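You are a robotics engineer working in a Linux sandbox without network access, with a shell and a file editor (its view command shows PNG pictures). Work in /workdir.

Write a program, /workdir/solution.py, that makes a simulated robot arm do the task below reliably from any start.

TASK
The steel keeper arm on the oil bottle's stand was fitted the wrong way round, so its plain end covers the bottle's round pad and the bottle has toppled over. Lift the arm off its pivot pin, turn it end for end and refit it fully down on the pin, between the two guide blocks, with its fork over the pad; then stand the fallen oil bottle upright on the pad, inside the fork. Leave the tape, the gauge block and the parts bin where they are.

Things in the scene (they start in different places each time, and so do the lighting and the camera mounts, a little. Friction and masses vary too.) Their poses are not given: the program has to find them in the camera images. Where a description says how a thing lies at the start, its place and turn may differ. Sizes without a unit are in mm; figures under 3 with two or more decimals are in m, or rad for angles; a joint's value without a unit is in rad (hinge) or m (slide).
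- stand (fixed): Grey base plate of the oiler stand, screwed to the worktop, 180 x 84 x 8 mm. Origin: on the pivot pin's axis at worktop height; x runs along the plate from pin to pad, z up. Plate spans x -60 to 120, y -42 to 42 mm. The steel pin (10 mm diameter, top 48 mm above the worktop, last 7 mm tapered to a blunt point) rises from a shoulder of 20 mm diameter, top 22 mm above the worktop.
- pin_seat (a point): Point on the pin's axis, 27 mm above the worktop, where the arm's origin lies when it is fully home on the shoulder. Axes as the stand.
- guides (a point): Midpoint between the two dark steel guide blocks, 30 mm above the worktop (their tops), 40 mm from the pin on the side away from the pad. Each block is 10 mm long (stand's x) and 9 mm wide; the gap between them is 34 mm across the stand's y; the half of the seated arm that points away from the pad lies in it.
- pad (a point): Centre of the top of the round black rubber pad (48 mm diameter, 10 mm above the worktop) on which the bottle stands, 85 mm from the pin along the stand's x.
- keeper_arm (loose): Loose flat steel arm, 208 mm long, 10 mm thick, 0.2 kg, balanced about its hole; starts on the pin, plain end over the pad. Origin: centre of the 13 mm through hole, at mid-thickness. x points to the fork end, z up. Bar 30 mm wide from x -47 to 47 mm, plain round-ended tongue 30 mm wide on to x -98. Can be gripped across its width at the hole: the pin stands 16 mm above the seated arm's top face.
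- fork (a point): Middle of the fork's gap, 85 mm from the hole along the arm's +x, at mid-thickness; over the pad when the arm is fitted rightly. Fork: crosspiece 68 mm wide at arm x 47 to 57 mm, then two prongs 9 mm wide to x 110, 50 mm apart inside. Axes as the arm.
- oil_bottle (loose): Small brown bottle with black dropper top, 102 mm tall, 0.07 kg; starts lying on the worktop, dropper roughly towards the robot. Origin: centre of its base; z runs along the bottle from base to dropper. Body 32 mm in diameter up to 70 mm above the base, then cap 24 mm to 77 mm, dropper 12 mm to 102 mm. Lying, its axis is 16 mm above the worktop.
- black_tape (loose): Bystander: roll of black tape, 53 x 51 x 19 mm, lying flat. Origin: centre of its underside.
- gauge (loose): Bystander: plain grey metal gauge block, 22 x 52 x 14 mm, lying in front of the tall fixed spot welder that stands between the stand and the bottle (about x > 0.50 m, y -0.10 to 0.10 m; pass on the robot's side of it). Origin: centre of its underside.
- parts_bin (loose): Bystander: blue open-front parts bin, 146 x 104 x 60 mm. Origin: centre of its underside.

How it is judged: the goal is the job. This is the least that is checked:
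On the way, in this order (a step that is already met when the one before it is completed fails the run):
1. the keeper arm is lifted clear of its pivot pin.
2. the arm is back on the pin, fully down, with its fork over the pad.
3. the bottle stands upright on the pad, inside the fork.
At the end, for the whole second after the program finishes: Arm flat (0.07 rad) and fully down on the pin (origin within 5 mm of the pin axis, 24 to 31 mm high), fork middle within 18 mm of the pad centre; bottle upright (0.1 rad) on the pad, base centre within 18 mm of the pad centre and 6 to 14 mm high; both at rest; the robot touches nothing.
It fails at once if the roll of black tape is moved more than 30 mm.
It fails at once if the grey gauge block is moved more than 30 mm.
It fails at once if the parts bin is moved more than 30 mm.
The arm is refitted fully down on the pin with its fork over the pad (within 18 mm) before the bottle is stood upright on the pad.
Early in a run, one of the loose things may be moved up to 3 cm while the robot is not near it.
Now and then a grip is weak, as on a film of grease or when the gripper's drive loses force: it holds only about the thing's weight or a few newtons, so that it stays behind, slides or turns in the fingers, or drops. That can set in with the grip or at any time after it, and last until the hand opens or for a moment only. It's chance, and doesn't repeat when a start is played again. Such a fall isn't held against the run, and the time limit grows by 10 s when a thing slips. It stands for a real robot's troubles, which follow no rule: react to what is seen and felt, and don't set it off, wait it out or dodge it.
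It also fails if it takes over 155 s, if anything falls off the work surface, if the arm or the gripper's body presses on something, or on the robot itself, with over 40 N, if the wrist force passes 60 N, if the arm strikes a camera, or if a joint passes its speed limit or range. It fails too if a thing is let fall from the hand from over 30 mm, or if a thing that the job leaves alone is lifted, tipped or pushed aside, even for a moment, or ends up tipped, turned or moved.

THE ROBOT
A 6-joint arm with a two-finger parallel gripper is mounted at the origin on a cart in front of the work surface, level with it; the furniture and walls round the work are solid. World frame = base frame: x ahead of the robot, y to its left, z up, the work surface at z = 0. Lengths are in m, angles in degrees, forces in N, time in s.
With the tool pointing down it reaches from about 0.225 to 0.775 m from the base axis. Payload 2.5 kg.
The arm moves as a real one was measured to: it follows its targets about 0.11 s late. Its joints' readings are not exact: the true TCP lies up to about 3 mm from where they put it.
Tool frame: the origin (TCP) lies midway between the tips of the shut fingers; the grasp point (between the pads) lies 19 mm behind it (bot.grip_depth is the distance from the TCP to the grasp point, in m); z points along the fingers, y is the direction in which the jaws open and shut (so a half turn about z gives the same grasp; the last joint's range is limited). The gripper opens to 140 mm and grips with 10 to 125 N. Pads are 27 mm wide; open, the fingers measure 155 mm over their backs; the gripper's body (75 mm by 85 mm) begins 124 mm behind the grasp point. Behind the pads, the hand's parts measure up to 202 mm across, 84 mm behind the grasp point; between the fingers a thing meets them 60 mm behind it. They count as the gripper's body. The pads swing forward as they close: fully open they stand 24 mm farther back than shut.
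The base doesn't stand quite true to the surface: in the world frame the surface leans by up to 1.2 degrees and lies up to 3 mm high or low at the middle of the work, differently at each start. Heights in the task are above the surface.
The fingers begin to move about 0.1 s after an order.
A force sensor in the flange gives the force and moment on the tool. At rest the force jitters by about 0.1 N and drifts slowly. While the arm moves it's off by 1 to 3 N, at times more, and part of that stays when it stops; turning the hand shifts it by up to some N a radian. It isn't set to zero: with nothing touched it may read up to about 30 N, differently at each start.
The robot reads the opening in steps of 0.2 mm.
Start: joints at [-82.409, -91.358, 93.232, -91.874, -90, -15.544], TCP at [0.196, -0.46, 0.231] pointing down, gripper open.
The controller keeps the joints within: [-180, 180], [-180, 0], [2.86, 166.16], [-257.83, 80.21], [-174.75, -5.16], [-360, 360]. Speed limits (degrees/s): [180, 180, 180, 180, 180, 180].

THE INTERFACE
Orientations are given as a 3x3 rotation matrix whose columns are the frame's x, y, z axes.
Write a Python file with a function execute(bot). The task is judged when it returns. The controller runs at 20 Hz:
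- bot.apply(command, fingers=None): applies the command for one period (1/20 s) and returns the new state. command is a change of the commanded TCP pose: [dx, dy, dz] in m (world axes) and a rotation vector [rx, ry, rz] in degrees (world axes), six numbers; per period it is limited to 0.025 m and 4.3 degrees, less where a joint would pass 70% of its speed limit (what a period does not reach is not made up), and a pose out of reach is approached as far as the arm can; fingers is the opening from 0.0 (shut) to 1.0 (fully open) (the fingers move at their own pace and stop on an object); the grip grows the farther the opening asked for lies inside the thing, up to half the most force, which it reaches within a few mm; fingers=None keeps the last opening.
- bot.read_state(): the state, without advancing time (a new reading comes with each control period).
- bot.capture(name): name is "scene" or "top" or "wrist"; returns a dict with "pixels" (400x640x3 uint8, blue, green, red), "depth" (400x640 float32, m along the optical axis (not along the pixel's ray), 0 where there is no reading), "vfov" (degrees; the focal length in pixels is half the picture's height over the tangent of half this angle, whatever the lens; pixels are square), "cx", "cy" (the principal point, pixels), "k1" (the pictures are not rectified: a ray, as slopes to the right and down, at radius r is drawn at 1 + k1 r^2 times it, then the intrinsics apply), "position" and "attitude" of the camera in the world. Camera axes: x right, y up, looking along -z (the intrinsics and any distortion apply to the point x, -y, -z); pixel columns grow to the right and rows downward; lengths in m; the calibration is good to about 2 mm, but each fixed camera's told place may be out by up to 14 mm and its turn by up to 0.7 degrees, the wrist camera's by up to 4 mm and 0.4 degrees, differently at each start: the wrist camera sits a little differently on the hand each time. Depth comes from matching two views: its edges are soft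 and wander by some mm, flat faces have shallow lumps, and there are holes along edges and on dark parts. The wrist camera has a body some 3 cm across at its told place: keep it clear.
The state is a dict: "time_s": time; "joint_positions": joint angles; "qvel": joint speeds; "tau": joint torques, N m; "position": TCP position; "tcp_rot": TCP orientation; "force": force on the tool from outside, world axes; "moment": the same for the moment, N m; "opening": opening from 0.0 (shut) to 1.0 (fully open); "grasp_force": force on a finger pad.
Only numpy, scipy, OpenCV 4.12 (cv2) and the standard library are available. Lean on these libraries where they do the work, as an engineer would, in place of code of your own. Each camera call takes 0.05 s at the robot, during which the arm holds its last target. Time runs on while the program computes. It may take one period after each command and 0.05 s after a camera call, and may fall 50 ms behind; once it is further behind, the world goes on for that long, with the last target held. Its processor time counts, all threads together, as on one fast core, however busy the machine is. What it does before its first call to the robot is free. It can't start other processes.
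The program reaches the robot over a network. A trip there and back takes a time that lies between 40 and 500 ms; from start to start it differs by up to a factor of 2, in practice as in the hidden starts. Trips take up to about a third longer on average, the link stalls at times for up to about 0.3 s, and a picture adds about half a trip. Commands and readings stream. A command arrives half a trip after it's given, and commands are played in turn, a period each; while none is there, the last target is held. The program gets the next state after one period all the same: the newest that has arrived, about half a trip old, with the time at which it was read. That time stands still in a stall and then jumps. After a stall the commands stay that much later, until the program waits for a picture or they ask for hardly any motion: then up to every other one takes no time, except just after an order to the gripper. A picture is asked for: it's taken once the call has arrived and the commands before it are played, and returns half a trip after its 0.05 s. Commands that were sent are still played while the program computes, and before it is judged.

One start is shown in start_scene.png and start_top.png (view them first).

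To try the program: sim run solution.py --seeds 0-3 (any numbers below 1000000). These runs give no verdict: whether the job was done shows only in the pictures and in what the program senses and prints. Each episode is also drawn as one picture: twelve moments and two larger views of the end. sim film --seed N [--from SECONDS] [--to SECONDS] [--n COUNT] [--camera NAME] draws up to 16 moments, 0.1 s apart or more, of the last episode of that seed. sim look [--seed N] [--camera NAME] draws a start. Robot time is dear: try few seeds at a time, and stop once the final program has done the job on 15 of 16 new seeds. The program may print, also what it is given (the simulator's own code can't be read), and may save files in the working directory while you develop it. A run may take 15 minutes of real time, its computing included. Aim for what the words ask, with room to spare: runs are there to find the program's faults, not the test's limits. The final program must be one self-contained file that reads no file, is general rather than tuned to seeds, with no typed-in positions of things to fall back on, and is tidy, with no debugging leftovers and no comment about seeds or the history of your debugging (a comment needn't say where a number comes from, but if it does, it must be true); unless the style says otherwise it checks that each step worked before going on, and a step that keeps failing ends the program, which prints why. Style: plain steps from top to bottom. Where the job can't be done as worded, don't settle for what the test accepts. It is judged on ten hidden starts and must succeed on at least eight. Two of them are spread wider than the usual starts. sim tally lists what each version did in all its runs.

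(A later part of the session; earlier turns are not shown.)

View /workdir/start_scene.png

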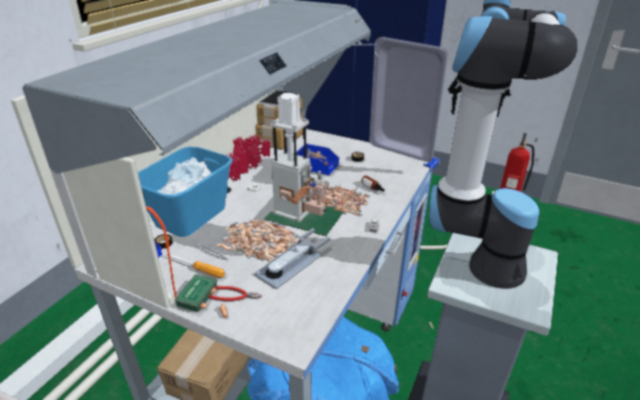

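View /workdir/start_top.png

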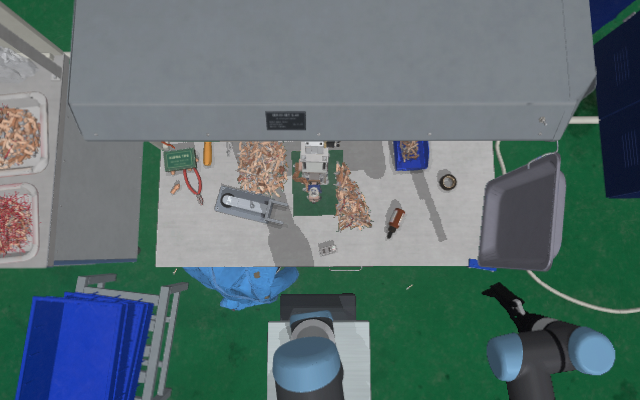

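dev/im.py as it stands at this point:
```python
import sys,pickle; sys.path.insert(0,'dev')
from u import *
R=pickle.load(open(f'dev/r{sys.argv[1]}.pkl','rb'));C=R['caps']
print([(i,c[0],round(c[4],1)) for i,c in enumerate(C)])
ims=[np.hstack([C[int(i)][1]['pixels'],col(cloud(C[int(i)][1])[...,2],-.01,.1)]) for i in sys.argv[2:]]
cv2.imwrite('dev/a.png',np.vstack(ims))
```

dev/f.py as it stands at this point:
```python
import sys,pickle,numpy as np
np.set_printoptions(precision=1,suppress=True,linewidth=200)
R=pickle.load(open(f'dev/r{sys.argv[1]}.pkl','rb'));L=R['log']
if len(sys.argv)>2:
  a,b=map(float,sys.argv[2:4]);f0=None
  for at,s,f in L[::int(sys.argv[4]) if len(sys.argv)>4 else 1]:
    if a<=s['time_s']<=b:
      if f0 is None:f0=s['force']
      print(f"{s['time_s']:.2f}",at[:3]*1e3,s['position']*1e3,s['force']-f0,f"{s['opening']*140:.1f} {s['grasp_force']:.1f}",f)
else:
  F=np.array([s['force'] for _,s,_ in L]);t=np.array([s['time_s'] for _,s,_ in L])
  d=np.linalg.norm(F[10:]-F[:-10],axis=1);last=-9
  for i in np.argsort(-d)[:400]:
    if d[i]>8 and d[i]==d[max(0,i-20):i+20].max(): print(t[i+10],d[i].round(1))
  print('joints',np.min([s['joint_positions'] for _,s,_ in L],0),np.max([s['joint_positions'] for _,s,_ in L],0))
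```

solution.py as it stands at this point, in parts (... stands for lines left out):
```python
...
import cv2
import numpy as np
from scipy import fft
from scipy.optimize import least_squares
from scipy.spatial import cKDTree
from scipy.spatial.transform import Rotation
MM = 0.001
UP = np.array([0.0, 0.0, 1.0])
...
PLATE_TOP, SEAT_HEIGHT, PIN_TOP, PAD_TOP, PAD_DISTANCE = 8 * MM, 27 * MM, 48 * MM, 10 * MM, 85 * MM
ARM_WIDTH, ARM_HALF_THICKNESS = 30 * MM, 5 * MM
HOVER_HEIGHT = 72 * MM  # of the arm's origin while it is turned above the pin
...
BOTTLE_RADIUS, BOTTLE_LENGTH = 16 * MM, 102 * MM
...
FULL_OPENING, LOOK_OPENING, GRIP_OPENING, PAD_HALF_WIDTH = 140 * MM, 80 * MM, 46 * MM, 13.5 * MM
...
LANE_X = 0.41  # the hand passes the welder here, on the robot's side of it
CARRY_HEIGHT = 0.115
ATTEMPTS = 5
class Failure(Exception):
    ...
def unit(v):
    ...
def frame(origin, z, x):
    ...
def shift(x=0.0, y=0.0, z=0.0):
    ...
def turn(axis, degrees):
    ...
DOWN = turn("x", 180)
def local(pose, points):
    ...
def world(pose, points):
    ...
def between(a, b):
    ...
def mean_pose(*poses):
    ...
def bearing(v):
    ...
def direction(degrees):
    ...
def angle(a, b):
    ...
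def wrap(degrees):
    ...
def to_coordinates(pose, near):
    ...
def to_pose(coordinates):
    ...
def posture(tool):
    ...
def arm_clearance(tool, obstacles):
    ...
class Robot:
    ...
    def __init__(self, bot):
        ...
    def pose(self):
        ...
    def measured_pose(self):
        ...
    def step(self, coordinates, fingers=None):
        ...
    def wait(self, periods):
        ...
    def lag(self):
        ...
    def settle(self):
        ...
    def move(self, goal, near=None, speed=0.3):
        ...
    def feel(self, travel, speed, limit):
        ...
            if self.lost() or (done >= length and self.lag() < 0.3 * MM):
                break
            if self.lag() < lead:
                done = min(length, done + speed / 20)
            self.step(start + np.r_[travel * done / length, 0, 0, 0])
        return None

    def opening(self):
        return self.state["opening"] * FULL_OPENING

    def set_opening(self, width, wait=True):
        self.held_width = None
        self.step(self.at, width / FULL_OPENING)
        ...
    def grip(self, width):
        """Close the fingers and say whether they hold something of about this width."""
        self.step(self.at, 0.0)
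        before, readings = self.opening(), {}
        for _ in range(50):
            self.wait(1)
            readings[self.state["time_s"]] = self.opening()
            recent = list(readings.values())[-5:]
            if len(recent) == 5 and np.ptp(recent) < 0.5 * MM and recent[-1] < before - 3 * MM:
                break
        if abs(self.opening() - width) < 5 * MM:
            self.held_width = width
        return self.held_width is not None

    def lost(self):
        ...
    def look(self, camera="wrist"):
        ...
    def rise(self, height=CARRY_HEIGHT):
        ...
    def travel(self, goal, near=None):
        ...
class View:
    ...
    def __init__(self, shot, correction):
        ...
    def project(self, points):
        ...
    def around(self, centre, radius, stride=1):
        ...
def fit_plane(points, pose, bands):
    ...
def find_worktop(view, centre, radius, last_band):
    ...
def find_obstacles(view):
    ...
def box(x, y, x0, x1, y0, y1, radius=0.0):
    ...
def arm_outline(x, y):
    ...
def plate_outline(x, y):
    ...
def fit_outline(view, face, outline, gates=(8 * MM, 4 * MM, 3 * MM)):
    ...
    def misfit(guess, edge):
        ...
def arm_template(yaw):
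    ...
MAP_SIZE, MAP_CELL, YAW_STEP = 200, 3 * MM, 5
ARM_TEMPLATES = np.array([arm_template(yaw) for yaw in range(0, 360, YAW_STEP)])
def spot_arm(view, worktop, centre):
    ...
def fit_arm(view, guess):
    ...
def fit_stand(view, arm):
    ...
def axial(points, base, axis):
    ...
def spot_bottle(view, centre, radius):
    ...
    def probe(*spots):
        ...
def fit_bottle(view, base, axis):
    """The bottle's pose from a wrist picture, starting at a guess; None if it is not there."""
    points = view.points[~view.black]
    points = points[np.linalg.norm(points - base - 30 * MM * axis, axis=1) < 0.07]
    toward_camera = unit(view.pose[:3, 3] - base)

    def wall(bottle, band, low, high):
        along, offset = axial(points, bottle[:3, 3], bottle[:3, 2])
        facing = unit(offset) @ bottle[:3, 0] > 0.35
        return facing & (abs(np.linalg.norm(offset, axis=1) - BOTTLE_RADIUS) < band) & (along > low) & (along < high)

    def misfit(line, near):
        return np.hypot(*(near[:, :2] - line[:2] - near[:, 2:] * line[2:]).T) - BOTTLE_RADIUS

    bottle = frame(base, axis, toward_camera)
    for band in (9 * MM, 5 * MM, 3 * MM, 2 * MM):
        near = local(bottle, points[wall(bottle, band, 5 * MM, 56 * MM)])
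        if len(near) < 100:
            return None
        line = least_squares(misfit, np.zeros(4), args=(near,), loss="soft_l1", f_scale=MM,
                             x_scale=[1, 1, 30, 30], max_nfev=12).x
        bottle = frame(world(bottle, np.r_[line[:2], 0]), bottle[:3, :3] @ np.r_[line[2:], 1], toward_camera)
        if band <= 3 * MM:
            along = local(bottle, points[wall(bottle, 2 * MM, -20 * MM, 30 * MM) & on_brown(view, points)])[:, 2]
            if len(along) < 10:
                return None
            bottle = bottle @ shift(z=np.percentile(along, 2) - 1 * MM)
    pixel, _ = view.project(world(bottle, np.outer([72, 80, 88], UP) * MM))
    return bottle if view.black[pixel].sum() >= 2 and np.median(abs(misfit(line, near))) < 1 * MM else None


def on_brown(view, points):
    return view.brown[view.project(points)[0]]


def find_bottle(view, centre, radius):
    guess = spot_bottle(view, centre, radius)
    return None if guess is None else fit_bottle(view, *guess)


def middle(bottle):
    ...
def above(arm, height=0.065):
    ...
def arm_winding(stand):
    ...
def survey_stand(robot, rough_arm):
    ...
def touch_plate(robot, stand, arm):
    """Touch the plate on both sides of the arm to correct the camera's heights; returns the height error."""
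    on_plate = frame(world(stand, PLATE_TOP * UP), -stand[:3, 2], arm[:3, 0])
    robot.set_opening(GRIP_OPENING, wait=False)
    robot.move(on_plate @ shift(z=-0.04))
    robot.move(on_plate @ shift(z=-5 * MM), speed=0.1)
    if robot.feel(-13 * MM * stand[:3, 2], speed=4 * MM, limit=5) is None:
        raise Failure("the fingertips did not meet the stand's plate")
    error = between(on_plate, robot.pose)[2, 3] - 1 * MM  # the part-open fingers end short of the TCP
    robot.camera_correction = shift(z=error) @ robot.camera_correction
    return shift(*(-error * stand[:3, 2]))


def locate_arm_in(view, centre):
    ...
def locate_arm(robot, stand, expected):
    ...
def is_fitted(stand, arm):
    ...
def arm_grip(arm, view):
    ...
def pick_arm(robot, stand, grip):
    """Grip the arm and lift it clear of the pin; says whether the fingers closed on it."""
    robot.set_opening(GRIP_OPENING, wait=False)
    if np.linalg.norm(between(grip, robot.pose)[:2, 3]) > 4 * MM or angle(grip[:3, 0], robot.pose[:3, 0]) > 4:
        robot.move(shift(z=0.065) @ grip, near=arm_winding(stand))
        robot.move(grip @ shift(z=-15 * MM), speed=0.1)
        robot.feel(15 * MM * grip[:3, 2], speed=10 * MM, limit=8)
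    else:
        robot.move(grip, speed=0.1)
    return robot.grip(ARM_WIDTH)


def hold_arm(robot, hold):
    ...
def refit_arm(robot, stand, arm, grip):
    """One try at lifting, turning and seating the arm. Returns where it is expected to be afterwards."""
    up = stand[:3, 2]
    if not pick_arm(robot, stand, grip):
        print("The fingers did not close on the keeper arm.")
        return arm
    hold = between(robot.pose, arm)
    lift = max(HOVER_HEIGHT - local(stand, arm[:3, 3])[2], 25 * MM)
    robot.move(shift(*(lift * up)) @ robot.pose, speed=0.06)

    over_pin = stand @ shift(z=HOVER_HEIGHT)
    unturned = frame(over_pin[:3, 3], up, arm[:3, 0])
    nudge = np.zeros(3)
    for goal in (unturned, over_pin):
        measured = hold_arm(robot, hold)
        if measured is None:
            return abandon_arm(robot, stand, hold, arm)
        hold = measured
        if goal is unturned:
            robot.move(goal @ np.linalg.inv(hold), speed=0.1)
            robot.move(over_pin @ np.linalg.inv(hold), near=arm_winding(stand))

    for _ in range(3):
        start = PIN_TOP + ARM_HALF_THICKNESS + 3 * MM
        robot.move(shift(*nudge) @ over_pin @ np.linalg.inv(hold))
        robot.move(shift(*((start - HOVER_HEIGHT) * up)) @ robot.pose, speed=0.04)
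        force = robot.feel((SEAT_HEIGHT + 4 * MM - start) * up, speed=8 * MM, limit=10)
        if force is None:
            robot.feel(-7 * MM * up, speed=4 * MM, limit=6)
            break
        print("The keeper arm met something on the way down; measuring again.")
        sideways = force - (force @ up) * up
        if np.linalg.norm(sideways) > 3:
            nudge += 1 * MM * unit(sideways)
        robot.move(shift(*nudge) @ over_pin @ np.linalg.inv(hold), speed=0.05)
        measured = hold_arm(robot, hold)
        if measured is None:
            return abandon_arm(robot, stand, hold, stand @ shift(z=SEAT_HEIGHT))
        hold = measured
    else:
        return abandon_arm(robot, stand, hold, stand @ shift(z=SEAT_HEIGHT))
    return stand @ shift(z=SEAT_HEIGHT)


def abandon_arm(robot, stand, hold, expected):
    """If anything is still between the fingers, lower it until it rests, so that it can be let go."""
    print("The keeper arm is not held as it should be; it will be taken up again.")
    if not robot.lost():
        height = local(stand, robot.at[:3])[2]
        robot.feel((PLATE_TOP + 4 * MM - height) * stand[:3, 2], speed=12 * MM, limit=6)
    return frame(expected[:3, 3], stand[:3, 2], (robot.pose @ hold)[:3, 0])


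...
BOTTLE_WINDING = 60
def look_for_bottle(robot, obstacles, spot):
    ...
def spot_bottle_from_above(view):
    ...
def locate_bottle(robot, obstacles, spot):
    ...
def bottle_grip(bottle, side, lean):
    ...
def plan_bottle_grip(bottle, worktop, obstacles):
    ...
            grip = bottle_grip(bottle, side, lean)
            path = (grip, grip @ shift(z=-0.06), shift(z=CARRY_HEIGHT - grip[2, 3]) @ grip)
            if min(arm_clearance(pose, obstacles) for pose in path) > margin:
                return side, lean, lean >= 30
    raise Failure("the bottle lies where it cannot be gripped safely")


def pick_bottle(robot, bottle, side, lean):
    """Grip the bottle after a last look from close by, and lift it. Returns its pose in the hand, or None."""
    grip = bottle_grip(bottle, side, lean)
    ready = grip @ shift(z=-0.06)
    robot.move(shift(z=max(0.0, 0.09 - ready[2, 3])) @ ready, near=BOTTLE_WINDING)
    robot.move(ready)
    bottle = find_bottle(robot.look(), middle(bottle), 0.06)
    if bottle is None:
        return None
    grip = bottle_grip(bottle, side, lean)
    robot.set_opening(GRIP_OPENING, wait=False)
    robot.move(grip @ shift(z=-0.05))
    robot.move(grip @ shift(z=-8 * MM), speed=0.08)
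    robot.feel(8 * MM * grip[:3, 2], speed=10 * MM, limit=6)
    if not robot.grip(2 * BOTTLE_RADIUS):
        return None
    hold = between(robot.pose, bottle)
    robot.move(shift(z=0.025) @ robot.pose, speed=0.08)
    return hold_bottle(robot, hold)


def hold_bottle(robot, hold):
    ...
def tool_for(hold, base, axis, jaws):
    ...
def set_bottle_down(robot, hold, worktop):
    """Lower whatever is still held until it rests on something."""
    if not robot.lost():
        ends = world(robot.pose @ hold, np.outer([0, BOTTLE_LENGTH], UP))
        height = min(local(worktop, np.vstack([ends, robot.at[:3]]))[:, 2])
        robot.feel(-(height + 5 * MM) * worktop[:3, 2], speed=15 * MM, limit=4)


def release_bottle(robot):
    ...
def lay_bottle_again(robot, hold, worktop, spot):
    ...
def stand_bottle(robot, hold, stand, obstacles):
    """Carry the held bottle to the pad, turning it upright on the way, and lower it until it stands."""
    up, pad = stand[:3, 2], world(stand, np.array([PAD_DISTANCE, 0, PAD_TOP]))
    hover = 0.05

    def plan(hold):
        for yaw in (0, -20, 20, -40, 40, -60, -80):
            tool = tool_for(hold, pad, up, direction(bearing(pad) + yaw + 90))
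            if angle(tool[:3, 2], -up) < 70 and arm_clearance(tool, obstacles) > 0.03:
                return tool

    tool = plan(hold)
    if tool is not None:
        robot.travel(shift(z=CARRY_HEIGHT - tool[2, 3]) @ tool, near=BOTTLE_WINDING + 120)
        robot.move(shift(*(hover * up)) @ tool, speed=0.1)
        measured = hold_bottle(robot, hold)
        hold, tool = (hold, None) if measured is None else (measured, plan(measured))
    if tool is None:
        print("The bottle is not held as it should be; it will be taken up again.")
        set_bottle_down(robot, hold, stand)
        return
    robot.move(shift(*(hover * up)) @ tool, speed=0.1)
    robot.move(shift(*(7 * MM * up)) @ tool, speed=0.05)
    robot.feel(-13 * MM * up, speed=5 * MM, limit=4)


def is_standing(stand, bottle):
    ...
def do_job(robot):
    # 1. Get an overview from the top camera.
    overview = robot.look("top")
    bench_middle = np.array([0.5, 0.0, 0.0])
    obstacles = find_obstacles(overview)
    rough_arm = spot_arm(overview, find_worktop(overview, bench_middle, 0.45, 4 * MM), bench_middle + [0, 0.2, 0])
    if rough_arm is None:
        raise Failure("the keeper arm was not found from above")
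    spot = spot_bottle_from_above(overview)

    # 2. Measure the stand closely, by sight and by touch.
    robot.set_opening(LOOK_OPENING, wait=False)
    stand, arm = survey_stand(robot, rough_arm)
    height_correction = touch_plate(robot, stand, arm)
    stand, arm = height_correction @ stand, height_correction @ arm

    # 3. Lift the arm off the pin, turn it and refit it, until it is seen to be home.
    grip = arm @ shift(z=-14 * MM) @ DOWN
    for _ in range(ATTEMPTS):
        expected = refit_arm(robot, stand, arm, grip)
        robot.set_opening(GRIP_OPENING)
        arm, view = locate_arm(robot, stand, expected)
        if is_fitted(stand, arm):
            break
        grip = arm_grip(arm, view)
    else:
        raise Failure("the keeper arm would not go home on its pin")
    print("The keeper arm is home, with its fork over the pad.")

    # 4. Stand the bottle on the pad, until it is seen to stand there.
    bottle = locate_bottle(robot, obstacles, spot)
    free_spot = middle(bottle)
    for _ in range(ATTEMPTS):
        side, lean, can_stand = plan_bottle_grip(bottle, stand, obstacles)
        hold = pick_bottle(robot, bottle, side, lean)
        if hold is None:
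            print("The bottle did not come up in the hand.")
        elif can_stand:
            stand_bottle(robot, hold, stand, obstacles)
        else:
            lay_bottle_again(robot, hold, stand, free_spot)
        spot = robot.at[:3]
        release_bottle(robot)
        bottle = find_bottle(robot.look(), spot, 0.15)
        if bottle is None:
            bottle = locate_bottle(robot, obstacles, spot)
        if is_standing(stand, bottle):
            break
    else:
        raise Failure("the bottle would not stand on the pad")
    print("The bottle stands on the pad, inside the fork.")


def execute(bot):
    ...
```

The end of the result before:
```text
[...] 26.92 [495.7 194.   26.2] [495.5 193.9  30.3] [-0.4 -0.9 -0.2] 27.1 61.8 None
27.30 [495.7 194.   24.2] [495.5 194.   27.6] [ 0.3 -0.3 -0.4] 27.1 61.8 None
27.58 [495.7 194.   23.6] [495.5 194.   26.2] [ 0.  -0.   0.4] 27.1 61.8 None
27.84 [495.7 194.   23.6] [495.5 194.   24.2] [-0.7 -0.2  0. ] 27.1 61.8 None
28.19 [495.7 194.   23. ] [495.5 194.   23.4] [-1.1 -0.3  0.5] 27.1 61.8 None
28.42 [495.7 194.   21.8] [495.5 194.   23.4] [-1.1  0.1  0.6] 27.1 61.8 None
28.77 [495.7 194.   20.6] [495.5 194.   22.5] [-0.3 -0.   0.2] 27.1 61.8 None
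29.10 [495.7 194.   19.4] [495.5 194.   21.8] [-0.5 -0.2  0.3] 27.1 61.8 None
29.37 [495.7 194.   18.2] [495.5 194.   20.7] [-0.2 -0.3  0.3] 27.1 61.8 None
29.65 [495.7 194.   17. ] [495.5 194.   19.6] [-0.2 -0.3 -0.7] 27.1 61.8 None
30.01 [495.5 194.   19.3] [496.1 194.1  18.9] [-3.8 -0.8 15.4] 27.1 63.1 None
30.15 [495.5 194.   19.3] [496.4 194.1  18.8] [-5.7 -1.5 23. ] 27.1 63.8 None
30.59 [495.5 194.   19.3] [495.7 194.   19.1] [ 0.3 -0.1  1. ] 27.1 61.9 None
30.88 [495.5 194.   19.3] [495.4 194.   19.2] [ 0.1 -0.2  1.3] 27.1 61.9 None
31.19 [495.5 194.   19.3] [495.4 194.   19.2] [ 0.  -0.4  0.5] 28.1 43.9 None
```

```bash
cd /workdir; python3 - <<'E'
s=open('solution.py').read()
def rep(a,b):
    global s
    assert s.count(a)==1,(a,s.count(a)); s=s.replace(a,b)
a=s.index('    def feel(');b=s.index('    def opening(')
s=s[:a]+'''    def feel(self, travel, lead, limit):
        """Creep along `travel`. On a force above `limit`, go back to where it began to rise and return it.

        The readings come late, so the target never runs more than `lead` ahead of them: that bounds the force.
        """
        self.settle()
        zero = self.state["force"]
        start, length, stride = self.at, np.linalg.norm(travel), lead / 9
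        done, free = 0.0, start[:3]
        for _ in range(int(3 * length / stride) + 60):
            force = self.state["force"] - zero
            if np.linalg.norm(force) > limit:
                self.step(np.r_[free, start[3:]])
                self.wait(12)
                return force
            if np.linalg.norm(force) < limit / 2:
                free = self.state["position"]
            reached = (self.state["position"] - start[:3]) @ travel / length
            if self.lost() or reached > length - 0.3 * MM:
                break
            done = max(done, min(length, done + stride, reached + lead))
            self.step(start + np.r_[travel * done / length, 0, 0, 0])
        return None

'''+s[b:]
rep('''        self.step(self.at, 0.0)
        before''','''        self.wait(3)
        self.step(self.at, 0.0)
        before''')
rep("if abs(self.opening() - width) < 5 * MM:","if -7 * MM < self.opening() - width < 3 * MM:  # the pads give a little")
rep("speed=4 * MM, limit=5)","lead=1.2 * MM, limit=4)")
rep("speed=10 * MM, limit=8)","lead=2 * MM, limit=6)")
rep("robot.move(grip @ shift(z=-15 * MM), speed=0.1)\n        robot.feel(15 * MM","robot.move(grip @ shift(z=-8 * MM), speed=0.06)\n        robot.feel(8 * MM")
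rep('''        force = robot.feel((SEAT_HEIGHT + 4 * MM - start) * up, speed=8 * MM, limit=10)
        if force is None:
            robot.feel(-7 * MM * up, speed=4 * MM, limit=6)
            break
''','''        force = robot.feel((SEAT_HEIGHT - start) * up, lead=1.8 * MM, limit=10)
        if force is None or local(stand, (robot.pose @ hold)[:3, 3])[2] < SEAT_HEIGHT + 3 * MM:
            break
''')
rep("robot.feel((PLATE_TOP + 4 * MM - height) * stand[:3, 2], speed=12 * MM, limit=6)","robot.feel(-max(height - SEAT_HEIGHT, 1 * MM) * stand[:3, 2], lead=2.2 * MM, limit=6)")
rep('''    robot.move(grip @ shift(z=-8 * MM), speed=0.08)
    robot.feel(8 * MM * grip[:3, 2], speed=10 * MM, limit=6)''','''    robot.move(grip @ shift(z=-4 * MM), speed=0.06)
    robot.feel(4 * MM * grip[:3, 2], lead=2 * MM, limit=6)''')
rep("speed=15 * MM, limit=4)","lead=4 * MM, limit=4)")
rep("speed=5 * MM, limit=4)","lead=2.5 * MM, limit=4)")
rep('''            along = local(bottle, points[wall(bottle, 2 * MM, -20 * MM, 30 * MM) & on_brown(view, points)])[:, 2]
            if len(along) < 10:
                return None
            bottle = bottle @ shift(z=np.percentile(along, 2) - 1 * MM)
''','''            along = local(bottle, points[wall(bottle, 2 * MM, -25 * MM, 80 * MM) & brown])[:, 2]
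            if len(along) < 30:
                return None
            # The brown glass runs from the base to the shoulder; the fork can hide its lower end.
            by_base, by_shoulder = np.percentile(along, [2, 98]) - [2.5 * MM, 58 * MM]
            bottle = bottle @ shift(z=by_shoulder if by_base > by_shoulder + 4 * MM else by_base)
''')
rep('''    points = view.points[~view.black]
    points = points[np.linalg.norm(points - base - 30 * MM * axis, axis=1) < 0.07]
''','''    nearby = (np.linalg.norm(view.points - base - 30 * MM * axis, axis=-1) < 0.07) & ~view.black
    points, brown = view.points[nearby], view.brown[nearby]
''')
rep('''def on_brown(view, points):
    return view.brown[view.project(points)[0]]


''','')
rep('''def pick_bottle(robot, bottle, side, lean):''','''def pick_bottle(robot, bottle, side, lean, worktop):''')
rep('''    return hold_bottle(robot, hold)
''','''    measured = hold_bottle(robot, hold)
    if measured is None:
        set_bottle_down(robot, hold, worktop)
    return measured
''')
rep("pick_bottle(robot, bottle, side, lean)\n","pick_bottle(robot, bottle, side, lean, stand)\n")
open('solution.py','w').write(s)
E
cat solution.py dev/wrap.py > dev/run.py; sim run dev/run.py --seeds 1-4
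```

```text
seed 1: ran (97.98 s, 0.5 s of it while the program computed)
  peaks (forces smoothed over 0.04 s; joint_speed as a share of its limit): {'wrist_N': 27.5, 'joint_speed': 0.68}
  printed:
    The keeper arm is home, with its fork over the pad.
    The bottle did not come up in the hand.
    The bottle stands on the pad, inside the fork.
    rec 4
    1.0 spot_bottle_from_above [ 0.6 -0.3  0. ] 
    11.8 survey_stand <[477.55 150.73   4.24] x118.9 z[ 0.69  0.25 57.3 ]> <[477.81 150.91  31.03] x-61.4 z[ 0.79  0.14 57.29]> <[1.15 2.76 0.03] x-0.0 z[ 0.05  0.24 57.3 ]>
    20.9 feel [-2.07 -0.86  4.46] went 8.5 of 13.0
    20.9 touch_plate <[-0.03 -0.01 -2.48] x0.0 z[ 0.   0.  57.3]> 
    22.3 grip True 27.1 62.1
    24.8 hold_arm <[  0.19  -0.09 -12.83] x0.2 z[  0.07  -0.24 -57.3 ]> 
    28.9 hold_arm <[  0.31  -0.34 -12.94] x-0.0 z[  0.09  -0.2  -57.3 ]> 
    42.4 feel None went 29.0 of 29.0
    42.4 refit_arm <[477.85 150.84  28.75] x118.9 z[ 0.69  0.25 57.3 ]> 
    46.3 locate_arm <[477.52 151.04  28.51] x118.6 z[ 0.69  0.18 57.3 ]>  
    46.3 is_fitted True <[ 0.33  0.19 26.75] x-0.2 z[-0.06  0.04 57.3 ]>
    54.7 spot_bottle_from_above [ 0.63 -0.31  0.  ] 
    57.6 locate_bottle <[ 665.76 -328.84   15.81] x60.4 z[-56.62   8.8    0.49]> 
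    57.6 plan_bottle_grip [0.01 0.   1.  ] 45 True 
    64.1 feel None went 4.0 of 4.0
    65.6 grip True 31.7 1.7
    67.5 hold_bottle None 
    67.5 pick_bottle None 
    70.8 is_standing False <[-598.19   66.78    3.52] x139.9 z[35.46 45.01 -0.1 ]>
    70.8 plan_bottle_grip [0.01 0.   1.  ] 45 True 
    76.9 feel None went 4.0 of 4.0
    78.2 grip True 28.1 63.7
    80.1 hold_bottle <[29.56 -0.06 26.5 ] x3.9 z[-40.28   0.09 -40.75]> 
    80.1 pick_bottle <[29.56 -0.06 26.5 ] x3.9 z[-40.28   0.09 -40.75]> 
    87.7 hold_bottle <[29.2  -0.51 25.52] x6.8 z[-40.23   0.45 -40.8 ]> 
    92.7 feel [-0.34  0.11  4.93] went 4.5 of 13.0
    92.7 stand_bottle None 
    96.0 is_standing True <[0.95 0.98 2.34] x64.6 z[-0.42 -0.7  57.29]>
seed 2: ran (87.16 s, 0.51 s of it while the program computed)
  peaks (forces smoothed over 0.04 s; joint_speed as a share of its limit): {'wrist_N': 25.11, 'joint_speed': 0.69}
  printed:
    The keeper arm met something on the way down; measuring again.
    The keeper arm is home, with its fork over the pad.
    The bottle stands on the pad, inside the fork.
    rec 2
    0.9 spot_bottle_from_above [ 0.6  -0.26  0.02] 
    10.8 survey_stand <[473.62 219.32   3.86] x64.4 z[-0.3  -0.68 57.3 ]> <[473.68 219.27  30.9 ] x-117.0 z[-0.23 -0.73 57.29]> <[ 2.27 -0.63  0.  ] x0.0 z[ 0.02 -0.11 57.3 ]>
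    17.4 feel [-0.91 -0.19  4.06] went 6.6 of 13.0
    17.4 touch_plate <[ 0.    0.01 -0.64] x0.0 z[ 0.   0.  57.3]> 
    18.8 grip True 27.1 62.4
    20.9 hold_arm <[  0.03   0.25 -13.13] x-0.0 z[ -0.01   0.05 -57.3 ]> 
    25.1 hold_arm <[ -0.08   0.04 -13.17] x0.0 z[  0.03   0.11 -57.3 ]> 
    37.2 feel [-2.12  0.7   9.88] went 25.6 of 29.0
    39.5 hold_arm <[ 0.1  -0.01 -9.39] x0.1 z[ -0.34  -0.12 -57.3 ]> 
    51.4 feel None went 29.0 of 29.0
    51.4 refit_arm <[473.48 219.01  30.22] x64.4 z[-0.3  -0.68 57.3 ]> 
    55.0 locate_arm <[472.96 218.52  30.27] x64.2 z[-0.37 -0.7  57.29]>  
    55.0 is_fitted True <[-0.67  0.26 27.06] x-0.2 z[-0.05  0.05 57.3 ]>
    59.8 locate_bottle <[ 632.17 -262.1    14.  ] x-108.3 z[-55.62  13.77  -0.33]> 
    59.8 plan_bottle_grip [-0.01 -0.01  1.  ] 45 True 
    65.8 feel None went 4.0 of 4.0
    66.8 grip True 28.1 63.6
    68.6 hold_bottle <[28.62 -0.36 25.86] x6.5 z[-39.96   0.8  -41.06]> 
    68.6 pick_bottle <[28.62 -0.36 25.86] x6.5 z[-39.96   0.8  -41.06]> 
    76.3 hold_bottle <[30.18 -0.22 24.98] x7.0 z[-40.28   0.13 -40.75]> 
    82.6 feel [-0.98 -0.29  3.93] went 5.7 of 13.0
    82.6 stand_bottle None 
    85.4 is_standing True <[-1.05  0.46  1.61] x141.0 z[-0.04 -1.02 57.29]>
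seed 3: ran (76.2 s, 0.42 s of it while the program computed)
  peaks (forces smoothed over 0.04 s; joint_speed as a share of its limit): {'wrist_N': 26.49, 'joint_speed': 0.68}
  printed:
    The keeper arm is home, with its fork over the pad.
    The bottle stands on the pad, inside the fork.
    rec 1
    0.9 spot_bottle_from_above [ 0.45 -0.25  0.02] 
    10.8 survey_stand <[440.12 253.55   1.11] x95.7 z[-1.21 -0.28 57.29]> <[439.59 253.76  28.15] x-85.6 z[-1.25 -0.25 57.29]> <[-0.34  0.31 -0.01] x0.0 z[ 0.13  0.24 57.3 ]>
    19.5 feel [-0.85  0.06  4.8 ] went 9.2 of 13.0
    19.5 touch_plate <[ 0.07  0.02 -3.2 ] x0.0 z[ 0.   0.  57.3]> 
    20.9 grip True 27.1 62.0
    23.2 hold_arm <[  0.02   0.28 -13.04] x-0.0 z[ -0.    -0.13 -57.3 ]> 
    27.2 hold_arm <[ -0.03  -0.25 -13.05] x-0.0 z[  0.04  -0.11 -57.3 ]> 
    39.7 feel None went 29.0 of 29.0
    39.7 refit_arm <[439.62 253.44  24.91] x95.7 z[-1.21 -0.28 57.29]> 
    43.3 locate_arm <[439.45 253.41  24.93] x95.5 z[-1.25 -0.25 57.29]>  
    43.3 is_fitted True <[-0.01  0.17 27.03] x-0.2 z[ 0.04  0.04 57.3 ]>
    47.7 locate_bottle <[ 501.19 -255.61   12.86] x-113.4 z[-56.83   7.29  -0.84]> 
    47.7 plan_bottle_grip [-0.02 -0.    1.  ] 45 True 
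    54.2 feel None went 4.0 of 4.0
    55.4 grip True 28.1 63.4
    57.2 hold_bottle <[29.09  0.08 26.32] x7.9 z[-40.29   0.2  -40.74]> 
    57.2 pick_bottle <[29.09  0.08 26.32] x7.9 z[-40.29   0.2  -40.74]> 
    65.2 hold_bottle <[29.6  -0.46 25.62] x3.9 z[-40.45   0.24 -40.58]> 
    71.6 feel [-1.08 -0.22  4.01] went 5.8 of 13.0
    71.6 stand_bottle None 
    74.3 is_standing True <[-0.34  1.02  1.59] x119.1 z[ 0.32  0.16 57.3 ]>
seed 4: ran (88.74 s, 0.58 s of it while the program computed)
  peaks (forces smoothed over 0.04 s; joint_speed as a share of its limit): {'wrist_N': 20.36, 'joint_speed': 0.69}
  printed:
    The keeper arm is home, with its fork over the pad.
    The bottle did not come up in the hand.
    The bottle stands on the pad, inside the fork.
    rec 3
    1.1 spot_bottle_from_above [ 0.48 -0.28  0.01] 
    11.5 survey_stand <[517.28 216.35   1.59] x64.3 z[ 0.38  0.45 57.3 ]> <[517.82 217.01  28.25] x-117.1 z[ 0.66  0.24 57.3 ]> <[-1.04  0.19 -0.  ] x0.0 z[ 0.12  0.17 57.3 ]>
    17.6 feel [-1.61 -0.84  3.71] went 4.0 of 13.0
    17.6 touch_plate <[0.01 0.02 1.96] x0.0 z[ 0.   0.  57.3]> 
    19.1 grip True 27.1 62.6
    21.4 hold_arm <[  0.76   0.57 -13.24] x-0.3 z[ -0.     0.01 -57.3 ]> 
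    25.8 hold_arm <[  0.55   0.18 -13.25] x-0.3 z[  0.06   0.01 -57.3 ]> 
    39.8 feel None went 29.0 of 29.0
    39.8 refit_arm <[517.48 216.57  30.55] x64.3 z[ 0.38  0.45 57.3 ]> 
    43.8 locate_arm <[516.9  216.27  30.25] x64.0 z[ 0.45  0.37 57.3 ]>  
    43.8 is_fitted True <[-0.52  0.39 26.69] x-0.3 z[-0.05 -0.1  57.3 ]>
    48.5 locate_bottle <[ 539.92 -290.95   20.98] x-63.9 z[-57.19   3.33   1.41]> 
    48.5 plan_bottle_grip [0.01 0.01 1.  ] 45 True 
    55.2 feel None went 4.0 of 4.0
    56.3 grip True 28.1 63.5
    58.1 hold_bottle None 
    58.1 pick_bottle None 
    61.4 is_standing False <[-534.42 -241.1     2.9 ] x-126.3 z[-20.36  53.55   0.81]>
    61.4 plan_bottle_grip [0.01 0.01 1.  ] 45 True 
    67.0 feel None went 4.0 of 4.0
    68.2 grip True 28.1 63.5
    70.2 hold_bottle <[29.59 -0.52 26.18] x5.3 z[-40.67   0.88 -40.35]> 
    70.2 pick_bottle <[29.59 -0.52 26.18] x5.3 z[-40.67   0.88 -40.35]> 
    77.7 hold_bottle <[30.19 -0.57 24.06] x5.5 z[-40.86   0.98 -40.16]> 
    83.8 feel [-0.93  0.11  3.92] went 4.6 of 13.0
    83.8 stand_bottle None 
    86.9 is_standing True <[-0.41  1.04  1.94] x139.6 z[ 0.09 -0.9  57.29]>
seed 1 drawn, picture: /workdir/pics/film_11_1.png
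seed 2 drawn, picture: /workdir/pics/film_11_2.png
seed 3 drawn, picture: /workdir/pics/film_11_3.png
seed 4 drawn, picture: /workdir/pics/film_11_4.png
4 run
```

```bash
cd /workdir; python3 dev/im.py 4 6 8 9 10; cp dev/a.png dev/b.png; python3 dev/im.py 3 7 8 9; python3 dev/f.py 4 64 69 4; echo; python3 dev/f.py 3 55.5 59 3; echo;  python3 dev/f.py 2 25 40 8; for i in 1 2 3 4; do python3 dev/f.py $i | tail -1; done
```

View /workdir/dev/b.png

View /workdir/dev/a.png

```text
[(0, 'top', 0.0), (1, 'wrist', 6.5), (2, 'wrist', 10.8), (3, 'wrist', 23.8), (4, 'wrist', 28.0), (5, 'wrist', 45.4), (6, 'wrist', 50.5), (7, 'top', 53.7), (8, 'wrist', 56.8), (9, 'wrist', 59.1), (10, 'wrist', 66.7), (11, 'wrist', 70.0), (12, 'wrist', 71.7), (13, 'wrist', 79.1), (14, 'wrist', 86.8), (15, 'wrist', 94.9)]
[(0, 'top', 0.0), (1, 'wrist', 6.3), (2, 'wrist', 10.5), (3, 'wrist', 20.5), (4, 'wrist', 24.7), (5, 'wrist', 42.8), (6, 'wrist', 47.5), (7, 'wrist', 49.9), (8, 'wrist', 57.2), (9, 'wrist', 60.3), (10, 'wrist', 62.1), (11, 'wrist', 69.2), (12, 'wrist', 76.8), (13, 'wrist', 85.8)]
64.16 [ 628.5 -323.9   12.4] [ 628.4 -323.8   12.4] [0. 0. 0.] 46.0 0.0 None
64.42 [ 628.5 -323.9   12.4] [ 628.5 -323.9   12.3] [ 0.1 -0.1  0.1] 46.0 0.0 None
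64.62 [ 628.5 -323.9   12.4] [ 628.5 -323.8   12.4] [0.2 0.2 0.2] 46.0 0.0 None
64.83 [ 628.5 -323.9   12.4] [ 628.5 -323.9   12.4] [ 0.1 -0.2  0.1] 46.0 0.0 None
65.01 [ 628.5 -323.9   12.4] [ 628.5 -323.9   12.4] [-0.1 -0.1  0.2] 45.2 0.0 None
65.23 [ 628.5 -323.9   12.4] [ 628.6 -323.9   12.7] [-0.3  0.2  1.7] 28.1 63.6 None
65.46 [ 628.5 -323.9   12.4] [ 628.5 -323.9   12.4] [-0.3  0.3  0.1] 31.7 1.9 None
65.56 [ 628.5 -323.9   12.4] [ 628.5 -323.9   12.4] [ 0.2  0.1 -0.2] 31.7 1.7 None
65.72 [ 628.5 -323.9   12.7] [ 628.5 -323.9   12.4] [-0.2  0.4 -0. ] 31.7 1.7 None
66.03 [ 628.5 -323.9   19.9] [ 628.5 -323.9   12.4] [-0.1  0.   0.1] 31.7 1.7 None
66.15 [ 628.5 -323.9   32.6] [ 628.5 -323.9   12.4] [-0.3  0.1 -0.2] 31.7 1.7 None
66.46 [ 628.5 -323.9   37.3] [ 628.4 -323.9   12.8] [-0.5  0.1 -0.6] 31.7 1.7 None
66.60 [ 628.5 -323.9   37.4] [ 628.4 -323.8   16.4] [-0.5  0.1 -0.4] 31.7 1.6 None
67.64 [ 628.5 -323.9   37.4] [ 628.7 -324.    37.9] [-0.2  0.3  3.4] 16.1 1.8 None
67.91 [ 628.5 -323.9   37.4] [ 628.7 -324.    37.9] [-0.4 -0.1  3.8] 16.1 1.8 None
68.11 [ 628.5 -323.9   37.4] [ 628.7 -324.    37.9] [-0.3  0.   3.4] 16.1 1.8 None
68.35 [ 628.5 -323.9   37.4] [ 628.7 -324.    37.9] [-0.1  0.2  3.4] 16.1 1.8 None
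68.52 [ 628.5 -323.9   37.4] [ 628.5 -323.9   37.4] [-0.5 -0.2  0.5] 34.4 0.0 None
68.73 [ 628.4 -323.9   37.4] [ 628.5 -323.9   37.4] [-0.9 -0.1 -0.1] 52.0 0.0 None
68.96 [ 624.3 -323.1   41.7] [ 628.5 -323.9   37.4] [-0.7 -0.2  0.4] 52.0 0.0 None

55.57 [ 501.6 -289.4   18. ] [ 501.6 -289.4   18. ] [0. 0. 0.] 46.0 0.0 None
55.71 [ 501.6 -289.4   18. ] [ 501.6 -289.4   18. ] [-0.  -0.2  0.1] 46.0 0.0 None
55.84 [ 501.6 -289.4   18. ] [ 501.6 -289.4   18. ] [-0.1 -0.2 -0.3] 46.0 0.0 None
55.99 [ 501.6 -289.4   18. ] [ 501.6 -289.4   18. ] [-0.3  0.2 -0.3] 46.0 0.0 None
56.22 [ 501.6 -289.4   18. ] [ 501.8 -289.5   18.3] [ 0.2 -0.3  2.5] 28.1 63.5 None
56.30 [ 501.6 -289.4   18. ] [ 501.8 -289.5   18.3] [-0.   0.1  2.5] 28.1 63.5 None
56.49 [ 501.6 -289.4   19.2] [ 501.8 -289.5   18.3] [ 0.1 -0.   2.5] 28.1 63.5 None
56.51 [ 501.6 -289.4   25.6] [ 501.8 -289.5   18.3] [-0.1 -0.1  2.4] 28.1 63.5 None
56.66 [ 501.6 -289.4   35.5] [ 501.8 -289.5   18.3] [-0.  -0.1  2.3] 28.1 63.4 None
56.92 [ 501.6 -289.4   41.9] [ 501.6 -289.4   18.1] [ 0.6 -0.8  0. ] 31.5 5.4 None
57.11 [ 501.6 -289.4   43. ] [ 501.6 -289.3   19.6] [ 0.7 -0.5 -0.9] 31.5 5.2 None
57.19 [ 501.6 -289.4   43. ] [ 501.6 -289.3   22.5] [ 0.5 -0.8 -0.8] 31.5 5.0 None
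58.20 [ 501.6 -289.4   43. ] [ 502.3 -289.6   44.2] [1.2 0.4 8.9] 10.6 5.4 0.3714285714285714
58.35 [ 501.6 -289.4   43. ] [ 502.3 -289.6   44.2] [1.4 0.5 9.2] 10.6 5.4 None
58.58 [ 501.6 -289.4   43. ] [ 502.3 -289.6   44.2] [1.3 0.1 8.8] 10.6 5.4 None
58.72 [ 501.6 -289.4   43. ] [ 502.3 -289.6   44.2] [1.4 0.6 9.2] 10.6 5.4 None
58.85 [ 501.6 -289.4   43. ] [ 502.3 -289.6   44.2] [1.1 0.5 9.1] 10.6 5.4 None
59.00 [ 501.6 -289.4   43. ] [ 501.6 -289.4   43.1] [ 0.2 -0.5  0.2] 43.3 0.0 None

25.27 [473.3 218.7  62. ] [473.  218.7  61.9] [0. 0. 0.] 26.2 68.7 None
25.64 [473.4 218.8  56. ] [473.  218.7  61.9] [-0.3 -0.1 -0.3] 26.2 68.7 None
26.06 [473.4 218.9  46.1] [473.3 218.7  60.1] [-0.   0.4 -0.2] 26.2 68.7 None
26.37 [473.4 218.9  46. ] [473.2 218.8  49.9] [-0.9 -0.1 -1. ] 26.2 68.7 None
26.84 [473.4 218.9  45.4] [473.3 218.9  45.9] [-0.7 -1.3 -0.6] 26.2 68.7 None
27.23 [473.4 218.9  44.1] [473.3 218.9  45.8] [-1.  -1.2 -0.2] 26.2 68.7 None
27.61 [473.4 218.9  43. ] [473.3 218.9  44.4] [-0.9 -0.9 -0.1] 26.2 68.7 None
28.05 [473.4 219.   41.6] [473.3 218.9  43.1] [-0.7 -0.1 -0.7] 26.2 68.7 None
28.48 [473.5 219.   40.6] [473.3 218.9  42. ] [ 0.2 -0.1 -0.1] 26.2 68.7 None
28.73 [473.5 219.   39.7] [473.3 218.9  41.1] [ 0.3 -0.4  0.2] 26.2 68.7 None
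29.25 [473.5 219.   38.1] [473.3 219.   39.7] [-0.1 -0.4 -0.1] 26.2 68.7 None
29.62 [473.5 219.   37.4] [473.3 219.   38.8] [-0.5 -0.6  0.1] 26.2 68.7 None
30.05 [473.5 219.   36. ] [473.3 219.   37.7] [-0.5 -0.5  0.5] 26.2 68.7 None
30.32 [473.5 219.   35.5] [473.3 219.   36.9] [-0.3 -0.3  0.3] 26.2 68.7 None
30.63 [473.5 219.1  34.1] [473.3 219.   35.9] [-1.2 -0.1 -0.3] 26.2 68.7 None
31.27 [473.5 219.1  33.3] [473.3 219.   34.8] [-0.2 -0.3 -0.1] 26.2 68.7 None
31.67 [473.5 219.1  32.5] [473.3 219.   33.4] [-0.1  0.  -0.2] 26.2 68.7 None
31.96 [473.5 219.1  31.2] [473.3 219.   32.8] [-0.4  0.8 -0.6] 26.2 68.7 None
32.42 [473.5 219.1  30. ] [473.3 219.1  31.5] [-0.5  0.3 -0.3] 26.2 68.7 None
32.86 [473.5 219.1  29.1] [473.4 219.1  30.6] [-1.   0.3 -0. ] 26.2 68.7 None
33.24 [473.5 219.1  27.9] [473.3 219.1  29.2] [-1.   0.  -0.1] 26.2 68.7 None
33.67 [473.5 219.1  26.5] [473.4 219.1  28.1] [-0.9 -0.2 -0.4] 26.2 68.7 None
34.04 [473.5 219.2  25.5] [473.4 219.1  26.9] [-0.2 -0.1 -0.4] 26.2 68.7 None
34.42 [473.5 219.2  24.3] [473.4 219.1  26. ] [-0.4 -0.3 -0.1] 26.2 68.7 None
34.87 [473.5 219.2  23.3] [473.4 219.1  24.5] [-0.6 -0.2 -0.5] 26.2 68.7 None
35.22 [473.5 219.2  22.2] [473.4 219.1  23.9] [-0.3 -0.5 -0.3] 26.2 68.7 None
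35.66 [473.6 219.2  20.9] [473.4 219.2  22.2] [-0.4 -0.1 -0.8] 26.2 68.7 None
36.03 [473.6 219.2  19.8] [473.4 219.2  21.2] [ 0.5  0.2 -0.4] 26.2 68.7 None
36.42 [473.6 219.2  18.7] [473.7 219.2  20.4] [-2.4 -0.   7.3] 26.2 69.3 None
36.82 [473.5 219.2  20.5] [474.5 219.4  20.2] [-5.4 -1.2 24.6] 26.4 70.8 None
37.25 [473.5 219.2  20.5] [473.6 219.2  20.5] [0.3 0.4 1.3] 26.2 68.9 None
37.59 [473.5 219.1  30.3] [473.6 219.2  20.5] [0.4 0.5 1.5] 26.2 68.9 None
38.02 [473.4 218.9  49.8] [473.4 219.2  22. ] [-0.4 -0.  -0.2] 26.2 68.7 None
38.33 [473.3 218.7  62. ] [473.3 219.   31.1] [-0.4  0.6 -0.7] 26.2 68.7 None
39.52 [473.3 218.7  62.6] [473.2 218.7  61.9] [-0.8  0.1 -0.9] 26.2 68.7 None
39.99 [473.2 218.5  63.2] [473.1 218.7  61.9] [-0.6  0.3 -1.3] 26.2 68.7 None
joints [ -82.4 -109.9   93.2 -202.1  -90.1 -261.6] [ 14.7 -79.6 155.7 -91.1 -46.7  23.6]
joints [ -82.4 -103.6   93.2 -199.   -90.  -233.5] [ 10.2 -66.8 147.6 -91.1 -63.4  23.6]
joints [ -82.4 -103.6   93.2 -194.5  -90.4 -233.9] [  9.5 -73.6 144.8 -91.1 -49.9  23.7]
joints [ -82.4 -115.3   93.2 -199.5  -96.3 -296.6] [ 16.8 -63.  155.3 -91.1 -59.2  23.6]
```

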